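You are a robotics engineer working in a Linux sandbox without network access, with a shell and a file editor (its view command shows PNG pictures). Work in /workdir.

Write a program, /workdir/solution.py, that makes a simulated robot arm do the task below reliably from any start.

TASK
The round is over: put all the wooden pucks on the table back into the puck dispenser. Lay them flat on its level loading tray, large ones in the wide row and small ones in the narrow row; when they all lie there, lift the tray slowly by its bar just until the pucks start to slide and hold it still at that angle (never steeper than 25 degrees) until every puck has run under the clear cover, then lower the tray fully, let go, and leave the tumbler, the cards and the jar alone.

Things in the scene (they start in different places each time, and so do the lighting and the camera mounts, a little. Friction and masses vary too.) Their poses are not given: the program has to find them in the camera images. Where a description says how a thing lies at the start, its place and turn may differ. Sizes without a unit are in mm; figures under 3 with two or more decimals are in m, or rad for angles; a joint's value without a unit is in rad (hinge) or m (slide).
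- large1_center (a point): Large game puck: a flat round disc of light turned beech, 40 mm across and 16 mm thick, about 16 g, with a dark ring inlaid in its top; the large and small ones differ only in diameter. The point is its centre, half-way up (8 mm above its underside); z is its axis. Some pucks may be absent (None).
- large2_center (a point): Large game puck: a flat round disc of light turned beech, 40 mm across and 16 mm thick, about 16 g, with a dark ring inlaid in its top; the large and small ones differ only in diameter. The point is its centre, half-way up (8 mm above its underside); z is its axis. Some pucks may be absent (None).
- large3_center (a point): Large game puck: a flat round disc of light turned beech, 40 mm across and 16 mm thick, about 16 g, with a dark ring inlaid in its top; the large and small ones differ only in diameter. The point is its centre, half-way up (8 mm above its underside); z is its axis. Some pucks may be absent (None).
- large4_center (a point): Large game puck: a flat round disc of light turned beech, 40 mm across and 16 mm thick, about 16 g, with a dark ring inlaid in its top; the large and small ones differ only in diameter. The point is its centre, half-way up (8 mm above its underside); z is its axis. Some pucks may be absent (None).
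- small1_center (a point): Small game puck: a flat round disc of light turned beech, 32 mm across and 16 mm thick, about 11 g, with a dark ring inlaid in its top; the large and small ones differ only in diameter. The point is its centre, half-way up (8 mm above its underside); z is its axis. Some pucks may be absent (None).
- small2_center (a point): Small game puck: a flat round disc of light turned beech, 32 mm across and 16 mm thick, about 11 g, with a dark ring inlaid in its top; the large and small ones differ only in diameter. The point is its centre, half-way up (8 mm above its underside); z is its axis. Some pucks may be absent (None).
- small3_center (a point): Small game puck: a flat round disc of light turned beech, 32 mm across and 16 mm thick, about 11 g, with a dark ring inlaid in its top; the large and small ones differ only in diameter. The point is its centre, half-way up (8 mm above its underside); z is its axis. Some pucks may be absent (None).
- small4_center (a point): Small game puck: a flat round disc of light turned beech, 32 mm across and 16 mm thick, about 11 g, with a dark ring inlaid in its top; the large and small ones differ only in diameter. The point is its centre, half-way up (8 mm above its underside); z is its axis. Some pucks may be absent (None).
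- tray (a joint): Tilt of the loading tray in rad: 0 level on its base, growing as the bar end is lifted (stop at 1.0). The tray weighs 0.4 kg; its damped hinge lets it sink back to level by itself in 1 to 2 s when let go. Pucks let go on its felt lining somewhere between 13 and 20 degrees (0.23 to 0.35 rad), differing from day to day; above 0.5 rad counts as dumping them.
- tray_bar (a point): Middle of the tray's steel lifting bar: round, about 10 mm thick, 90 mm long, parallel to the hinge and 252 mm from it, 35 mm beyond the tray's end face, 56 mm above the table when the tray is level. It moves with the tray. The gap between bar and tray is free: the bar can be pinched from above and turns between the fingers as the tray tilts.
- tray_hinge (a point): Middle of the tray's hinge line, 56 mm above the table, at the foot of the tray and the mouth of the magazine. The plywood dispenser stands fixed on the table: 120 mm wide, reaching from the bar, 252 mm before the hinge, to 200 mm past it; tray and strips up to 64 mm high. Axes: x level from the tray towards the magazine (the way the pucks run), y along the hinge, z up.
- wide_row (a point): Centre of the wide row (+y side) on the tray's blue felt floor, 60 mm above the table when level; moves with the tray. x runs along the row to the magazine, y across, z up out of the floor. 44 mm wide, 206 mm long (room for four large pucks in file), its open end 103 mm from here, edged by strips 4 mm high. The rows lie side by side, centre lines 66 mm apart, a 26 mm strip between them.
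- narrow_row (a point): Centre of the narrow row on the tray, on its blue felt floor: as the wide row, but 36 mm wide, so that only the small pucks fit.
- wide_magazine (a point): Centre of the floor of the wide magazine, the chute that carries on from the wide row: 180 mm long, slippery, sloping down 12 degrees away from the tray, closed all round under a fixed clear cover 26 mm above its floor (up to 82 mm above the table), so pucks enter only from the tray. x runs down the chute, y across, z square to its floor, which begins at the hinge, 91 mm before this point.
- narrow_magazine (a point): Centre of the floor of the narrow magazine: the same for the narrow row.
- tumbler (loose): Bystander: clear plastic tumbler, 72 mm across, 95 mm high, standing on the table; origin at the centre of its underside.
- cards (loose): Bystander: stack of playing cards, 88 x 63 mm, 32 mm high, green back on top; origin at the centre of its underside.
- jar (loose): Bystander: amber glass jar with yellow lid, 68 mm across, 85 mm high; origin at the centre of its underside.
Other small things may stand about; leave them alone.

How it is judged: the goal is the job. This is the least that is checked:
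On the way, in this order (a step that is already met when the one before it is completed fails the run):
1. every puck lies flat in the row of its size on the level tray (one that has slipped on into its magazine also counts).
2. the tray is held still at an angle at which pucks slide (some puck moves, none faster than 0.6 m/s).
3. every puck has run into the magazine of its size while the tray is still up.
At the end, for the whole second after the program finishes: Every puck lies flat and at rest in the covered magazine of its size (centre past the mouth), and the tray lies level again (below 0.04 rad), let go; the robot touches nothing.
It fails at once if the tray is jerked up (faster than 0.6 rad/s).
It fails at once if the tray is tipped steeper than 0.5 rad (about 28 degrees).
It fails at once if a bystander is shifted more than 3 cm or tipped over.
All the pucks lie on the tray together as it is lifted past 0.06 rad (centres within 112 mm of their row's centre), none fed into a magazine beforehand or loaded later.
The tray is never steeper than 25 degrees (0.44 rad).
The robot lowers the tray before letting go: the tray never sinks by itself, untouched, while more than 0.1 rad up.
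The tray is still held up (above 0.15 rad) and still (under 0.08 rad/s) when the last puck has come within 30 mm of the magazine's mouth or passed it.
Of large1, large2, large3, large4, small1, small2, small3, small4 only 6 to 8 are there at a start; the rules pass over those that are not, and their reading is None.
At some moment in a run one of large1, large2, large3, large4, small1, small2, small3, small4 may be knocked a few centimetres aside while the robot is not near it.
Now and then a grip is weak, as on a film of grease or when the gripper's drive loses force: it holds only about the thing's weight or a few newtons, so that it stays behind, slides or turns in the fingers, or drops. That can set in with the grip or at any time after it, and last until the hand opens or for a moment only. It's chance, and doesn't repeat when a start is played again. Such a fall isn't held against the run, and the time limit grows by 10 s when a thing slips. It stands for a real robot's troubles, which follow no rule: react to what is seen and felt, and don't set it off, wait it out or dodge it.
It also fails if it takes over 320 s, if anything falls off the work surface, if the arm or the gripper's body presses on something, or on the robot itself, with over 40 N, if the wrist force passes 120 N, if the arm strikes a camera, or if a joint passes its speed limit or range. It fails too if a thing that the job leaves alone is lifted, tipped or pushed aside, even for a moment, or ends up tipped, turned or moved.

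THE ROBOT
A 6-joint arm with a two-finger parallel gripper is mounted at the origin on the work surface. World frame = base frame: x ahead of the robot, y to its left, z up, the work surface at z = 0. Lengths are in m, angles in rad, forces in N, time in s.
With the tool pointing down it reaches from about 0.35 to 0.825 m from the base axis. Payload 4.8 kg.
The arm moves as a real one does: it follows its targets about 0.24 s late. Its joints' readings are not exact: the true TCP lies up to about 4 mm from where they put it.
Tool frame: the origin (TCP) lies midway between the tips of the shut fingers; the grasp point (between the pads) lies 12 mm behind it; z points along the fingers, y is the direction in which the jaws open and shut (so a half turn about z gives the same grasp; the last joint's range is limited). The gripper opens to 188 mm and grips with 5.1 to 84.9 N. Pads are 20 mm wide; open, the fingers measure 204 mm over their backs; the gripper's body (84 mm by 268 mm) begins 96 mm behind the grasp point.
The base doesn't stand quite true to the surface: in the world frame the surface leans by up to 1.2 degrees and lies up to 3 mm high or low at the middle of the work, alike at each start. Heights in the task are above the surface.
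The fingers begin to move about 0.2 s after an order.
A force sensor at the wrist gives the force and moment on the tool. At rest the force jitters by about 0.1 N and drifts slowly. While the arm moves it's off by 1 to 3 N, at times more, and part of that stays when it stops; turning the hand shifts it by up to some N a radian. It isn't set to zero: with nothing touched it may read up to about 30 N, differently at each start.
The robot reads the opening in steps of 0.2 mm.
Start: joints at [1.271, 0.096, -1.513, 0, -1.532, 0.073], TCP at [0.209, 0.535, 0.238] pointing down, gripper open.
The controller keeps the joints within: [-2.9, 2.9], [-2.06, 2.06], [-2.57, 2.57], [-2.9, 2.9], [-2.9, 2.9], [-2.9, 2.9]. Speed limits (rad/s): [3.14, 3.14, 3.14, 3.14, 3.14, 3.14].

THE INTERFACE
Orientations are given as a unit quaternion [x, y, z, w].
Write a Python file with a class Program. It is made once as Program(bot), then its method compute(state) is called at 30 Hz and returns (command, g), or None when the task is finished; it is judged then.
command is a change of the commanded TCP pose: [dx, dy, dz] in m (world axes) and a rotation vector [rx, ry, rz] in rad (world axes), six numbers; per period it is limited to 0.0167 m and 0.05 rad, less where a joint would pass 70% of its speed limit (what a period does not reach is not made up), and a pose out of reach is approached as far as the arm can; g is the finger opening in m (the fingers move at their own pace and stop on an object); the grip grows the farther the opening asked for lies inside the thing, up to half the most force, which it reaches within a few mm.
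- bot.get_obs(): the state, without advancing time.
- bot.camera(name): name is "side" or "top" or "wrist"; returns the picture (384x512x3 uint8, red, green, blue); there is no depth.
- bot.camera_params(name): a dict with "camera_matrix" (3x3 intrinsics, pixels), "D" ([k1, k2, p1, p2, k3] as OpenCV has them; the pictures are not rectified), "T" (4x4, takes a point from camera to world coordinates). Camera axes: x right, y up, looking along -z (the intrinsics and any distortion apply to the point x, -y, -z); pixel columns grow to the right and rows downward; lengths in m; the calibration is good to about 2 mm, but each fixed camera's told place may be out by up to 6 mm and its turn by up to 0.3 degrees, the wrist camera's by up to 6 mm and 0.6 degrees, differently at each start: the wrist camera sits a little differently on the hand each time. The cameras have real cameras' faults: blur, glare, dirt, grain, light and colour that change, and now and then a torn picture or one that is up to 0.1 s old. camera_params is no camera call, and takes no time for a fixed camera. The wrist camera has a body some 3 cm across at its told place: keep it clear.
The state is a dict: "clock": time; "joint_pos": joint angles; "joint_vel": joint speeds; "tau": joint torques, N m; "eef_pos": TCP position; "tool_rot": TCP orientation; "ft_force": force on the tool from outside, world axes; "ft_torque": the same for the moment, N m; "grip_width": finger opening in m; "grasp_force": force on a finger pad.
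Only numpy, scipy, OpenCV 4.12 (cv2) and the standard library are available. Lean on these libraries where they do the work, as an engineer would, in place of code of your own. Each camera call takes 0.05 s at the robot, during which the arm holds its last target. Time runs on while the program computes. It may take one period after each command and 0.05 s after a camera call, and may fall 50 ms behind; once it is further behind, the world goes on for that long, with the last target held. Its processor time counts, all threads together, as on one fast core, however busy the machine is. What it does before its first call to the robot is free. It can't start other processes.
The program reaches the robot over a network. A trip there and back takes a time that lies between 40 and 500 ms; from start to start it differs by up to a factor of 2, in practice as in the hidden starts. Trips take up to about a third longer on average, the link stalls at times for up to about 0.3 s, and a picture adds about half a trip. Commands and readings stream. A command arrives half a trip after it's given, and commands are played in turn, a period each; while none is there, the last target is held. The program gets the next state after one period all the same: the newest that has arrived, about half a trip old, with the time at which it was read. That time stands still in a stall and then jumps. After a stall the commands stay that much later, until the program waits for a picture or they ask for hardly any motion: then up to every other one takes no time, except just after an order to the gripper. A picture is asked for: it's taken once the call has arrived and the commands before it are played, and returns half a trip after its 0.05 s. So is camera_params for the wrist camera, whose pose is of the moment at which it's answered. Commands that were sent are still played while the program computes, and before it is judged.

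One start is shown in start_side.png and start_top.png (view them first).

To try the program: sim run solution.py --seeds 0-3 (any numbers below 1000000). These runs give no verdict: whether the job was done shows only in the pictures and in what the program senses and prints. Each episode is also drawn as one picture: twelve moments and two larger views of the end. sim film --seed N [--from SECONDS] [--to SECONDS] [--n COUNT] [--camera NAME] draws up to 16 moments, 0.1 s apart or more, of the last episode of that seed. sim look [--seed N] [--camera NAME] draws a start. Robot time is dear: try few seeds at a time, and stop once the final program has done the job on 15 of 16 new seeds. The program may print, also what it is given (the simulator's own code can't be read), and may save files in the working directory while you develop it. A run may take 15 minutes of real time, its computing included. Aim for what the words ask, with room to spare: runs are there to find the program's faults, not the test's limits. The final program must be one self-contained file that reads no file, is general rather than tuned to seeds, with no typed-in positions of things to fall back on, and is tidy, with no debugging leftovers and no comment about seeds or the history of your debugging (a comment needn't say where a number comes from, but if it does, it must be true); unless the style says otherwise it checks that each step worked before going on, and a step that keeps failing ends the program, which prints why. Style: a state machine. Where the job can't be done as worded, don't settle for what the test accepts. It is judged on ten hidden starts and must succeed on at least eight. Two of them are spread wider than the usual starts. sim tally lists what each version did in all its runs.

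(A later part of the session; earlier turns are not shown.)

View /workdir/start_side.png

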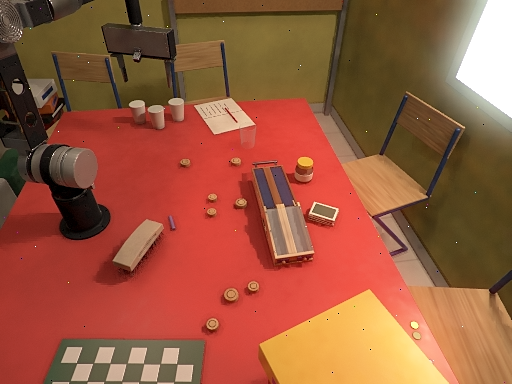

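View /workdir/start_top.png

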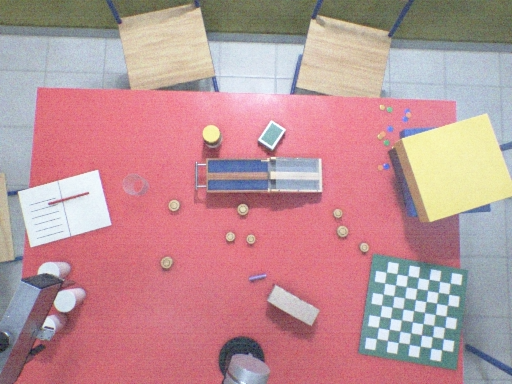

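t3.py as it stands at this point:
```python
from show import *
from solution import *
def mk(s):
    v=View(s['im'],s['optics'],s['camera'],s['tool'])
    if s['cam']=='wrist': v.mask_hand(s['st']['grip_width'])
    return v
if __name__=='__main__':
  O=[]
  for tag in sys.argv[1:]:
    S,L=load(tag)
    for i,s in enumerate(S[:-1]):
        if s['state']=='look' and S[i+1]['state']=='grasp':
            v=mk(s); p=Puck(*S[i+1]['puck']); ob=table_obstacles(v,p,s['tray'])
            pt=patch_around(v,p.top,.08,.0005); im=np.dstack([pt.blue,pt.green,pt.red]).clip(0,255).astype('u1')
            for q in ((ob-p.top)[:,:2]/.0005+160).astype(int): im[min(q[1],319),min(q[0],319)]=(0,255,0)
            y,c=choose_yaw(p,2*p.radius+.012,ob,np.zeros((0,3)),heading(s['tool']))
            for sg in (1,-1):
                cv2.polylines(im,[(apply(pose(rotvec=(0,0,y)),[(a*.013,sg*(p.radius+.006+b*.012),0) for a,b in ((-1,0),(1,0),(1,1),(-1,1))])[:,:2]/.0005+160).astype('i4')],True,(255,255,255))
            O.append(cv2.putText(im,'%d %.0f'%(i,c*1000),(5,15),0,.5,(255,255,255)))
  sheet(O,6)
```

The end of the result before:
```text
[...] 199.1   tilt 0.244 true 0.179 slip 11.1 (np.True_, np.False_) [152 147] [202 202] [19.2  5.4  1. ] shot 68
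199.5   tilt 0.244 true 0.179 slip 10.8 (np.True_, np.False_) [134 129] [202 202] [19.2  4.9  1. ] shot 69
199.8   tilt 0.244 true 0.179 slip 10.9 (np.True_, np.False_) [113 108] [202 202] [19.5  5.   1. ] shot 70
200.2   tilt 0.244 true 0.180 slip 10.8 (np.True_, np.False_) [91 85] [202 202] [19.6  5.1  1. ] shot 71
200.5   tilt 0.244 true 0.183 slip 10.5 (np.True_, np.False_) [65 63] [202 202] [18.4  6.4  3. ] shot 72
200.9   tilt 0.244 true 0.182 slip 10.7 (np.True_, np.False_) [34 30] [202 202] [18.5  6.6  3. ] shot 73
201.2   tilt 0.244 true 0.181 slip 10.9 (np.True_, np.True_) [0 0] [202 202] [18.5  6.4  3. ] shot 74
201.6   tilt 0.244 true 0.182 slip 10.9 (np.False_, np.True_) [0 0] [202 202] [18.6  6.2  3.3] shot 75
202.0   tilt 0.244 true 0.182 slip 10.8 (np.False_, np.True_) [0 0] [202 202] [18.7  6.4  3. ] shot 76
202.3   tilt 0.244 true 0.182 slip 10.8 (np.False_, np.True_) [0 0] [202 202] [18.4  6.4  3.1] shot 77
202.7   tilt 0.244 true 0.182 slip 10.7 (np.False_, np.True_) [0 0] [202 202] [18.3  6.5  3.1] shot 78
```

```bash
cd /workdir; cat > t5.py <<'E'
from t3 import *
O=[]
for tag,ids in (('220538094',(52,)),('220554917',(14,15,24,40,41,42,47,56,57))):
    S,L=load(tag)
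    for i in ids:
        s=S[i]; v=mk(s); P=Program(None); P.tray=s['tray']
        c=P.on_tray(-.13,-.1); c[2]=P.table_height(c)+THICKNESS
        pt=patch_around(v,c,.08,.002)
        for g in filter(P.on_open_table,disc_candidates(pt,pt.yellowness())):
            p=patch_around(v,g,.036,.0005); f=p.smooth(p.yellowness(),.0007)
            r=[fit_outline(p,f,r) for r in (SMALL,LARGE)]
            m=measure_puck(v,g,Patch.yellowness)
            col=[int(a[60:84,60:84].mean()) for a in (p.red,p.green,p.blue)]
            print(len(O),tag,i,s['state'],local(P.tray,g).round(3),[round(a[1],2) for a in r],col,m and (m.radius,m.ringed))
            im=np.dstack([p.blue,p.green,p.red]).clip(0,255).astype('u1')
            fi=cv2.cvtColor(((f+.2)*350).clip(0,255).astype('u1'),cv2.COLOR_GRAY2BGR)
            for q in trace(p,f,r[1][0],LARGE,.004,1)[0]: fi[tuple(((q[::-1]+.036)/.0005).astype(int).clip(0,143))]=(0,0,255)
            O.append(cv2.putText(cv2.resize(np.vstack([im,fi]),None,fx=1.3,fy=1.3),str(len(O)),(3,14),0,.5,(255,255,255)))
sheet(O,10)
E
python3 t5.py
```

View /workdir/m.png

```text
0 220538094 52 inspect [-0.155 -0.124 -0.04 ] [np.float64(0.33), np.float64(0.71)] [147, 107, 72] (0.02, False)
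1 220554917 14 look [-0.072 -0.109 -0.04 ] [np.float64(0.27), np.float64(0.5)] [261, 243, 183] None
2 220554917 15 look [-0.072 -0.109 -0.04 ] [np.float64(0.31), np.float64(0.6)] [248, 210, 148] None
3 220554917 24 look [-0.123 -0.119 -0.04 ] [np.float64(0.29), np.float64(0.52)] [262, 249, 192] None
4 220554917 24 look [-0.072 -0.109 -0.04 ] [np.float64(0.27), np.float64(0.58)] [261, 247, 188] None
5 220554917 40 look [-0.159 -0.1   -0.04 ] [np.float64(0.52), np.float64(0.38)] [262, 242, 176] None
6 220554917 40 look [-0.074 -0.109 -0.04 ] [np.float64(0.46), np.float64(0.73)] [262, 251, 193] (0.02, False)
7 220554917 41 look [-0.159 -0.1   -0.04 ] [np.float64(0.46), np.float64(0.73)] [261, 236, 169] (0.02, False)
8 220554917 41 look [-0.072 -0.109 -0.04 ] [np.float64(0.29), np.float64(0.52)] [261, 246, 186] None
9 220554917 42 look [-0.159 -0.1   -0.04 ] [np.float64(0.38), np.float64(0.44)] [262, 242, 176] None
10 220554917 42 look [-0.072 -0.109 -0.04 ] [np.float64(0.44), np.float64(0.54)] [262, 251, 195] None
11 220554917 47 inspect [-0.072 -0.109 -0.04 ] [np.float64(0.35), np.float64(0.71)] [260, 233, 169] (0.02, False)
12 220554917 47 inspect [-0.123 -0.119 -0.04 ] [np.float64(0.42), np.float64(0.65)] [225, 180, 125] None
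13 220554917 47 inspect [-0.159 -0.1   -0.04 ] [np.float64(0.42), np.float64(0.5)] [224, 175, 120] None
14 220554917 56 look [-0.159 -0.1   -0.04 ] [np.float64(0.33), np.float64(0.48)] [262, 237, 170] None
15 220554917 56 look [-0.072 -0.109 -0.04 ] [np.float64(0.35), np.float64(0.54)] [261, 247, 189] None
16 220554917 57 look [-0.159 -0.1   -0.04 ] [np.float64(0.35), np.float64(0.52)] [260, 230, 163] None
17 220554917 57 look [-0.072 -0.109 -0.04 ] [np.float64(0.35), np.float64(0.56)] [261, 241, 179] None
18 220554917 57 look [-0.123 -0.121 -0.04 ] [np.float64(0.33), np.float64(0.38)] [262, 245, 184] None
```

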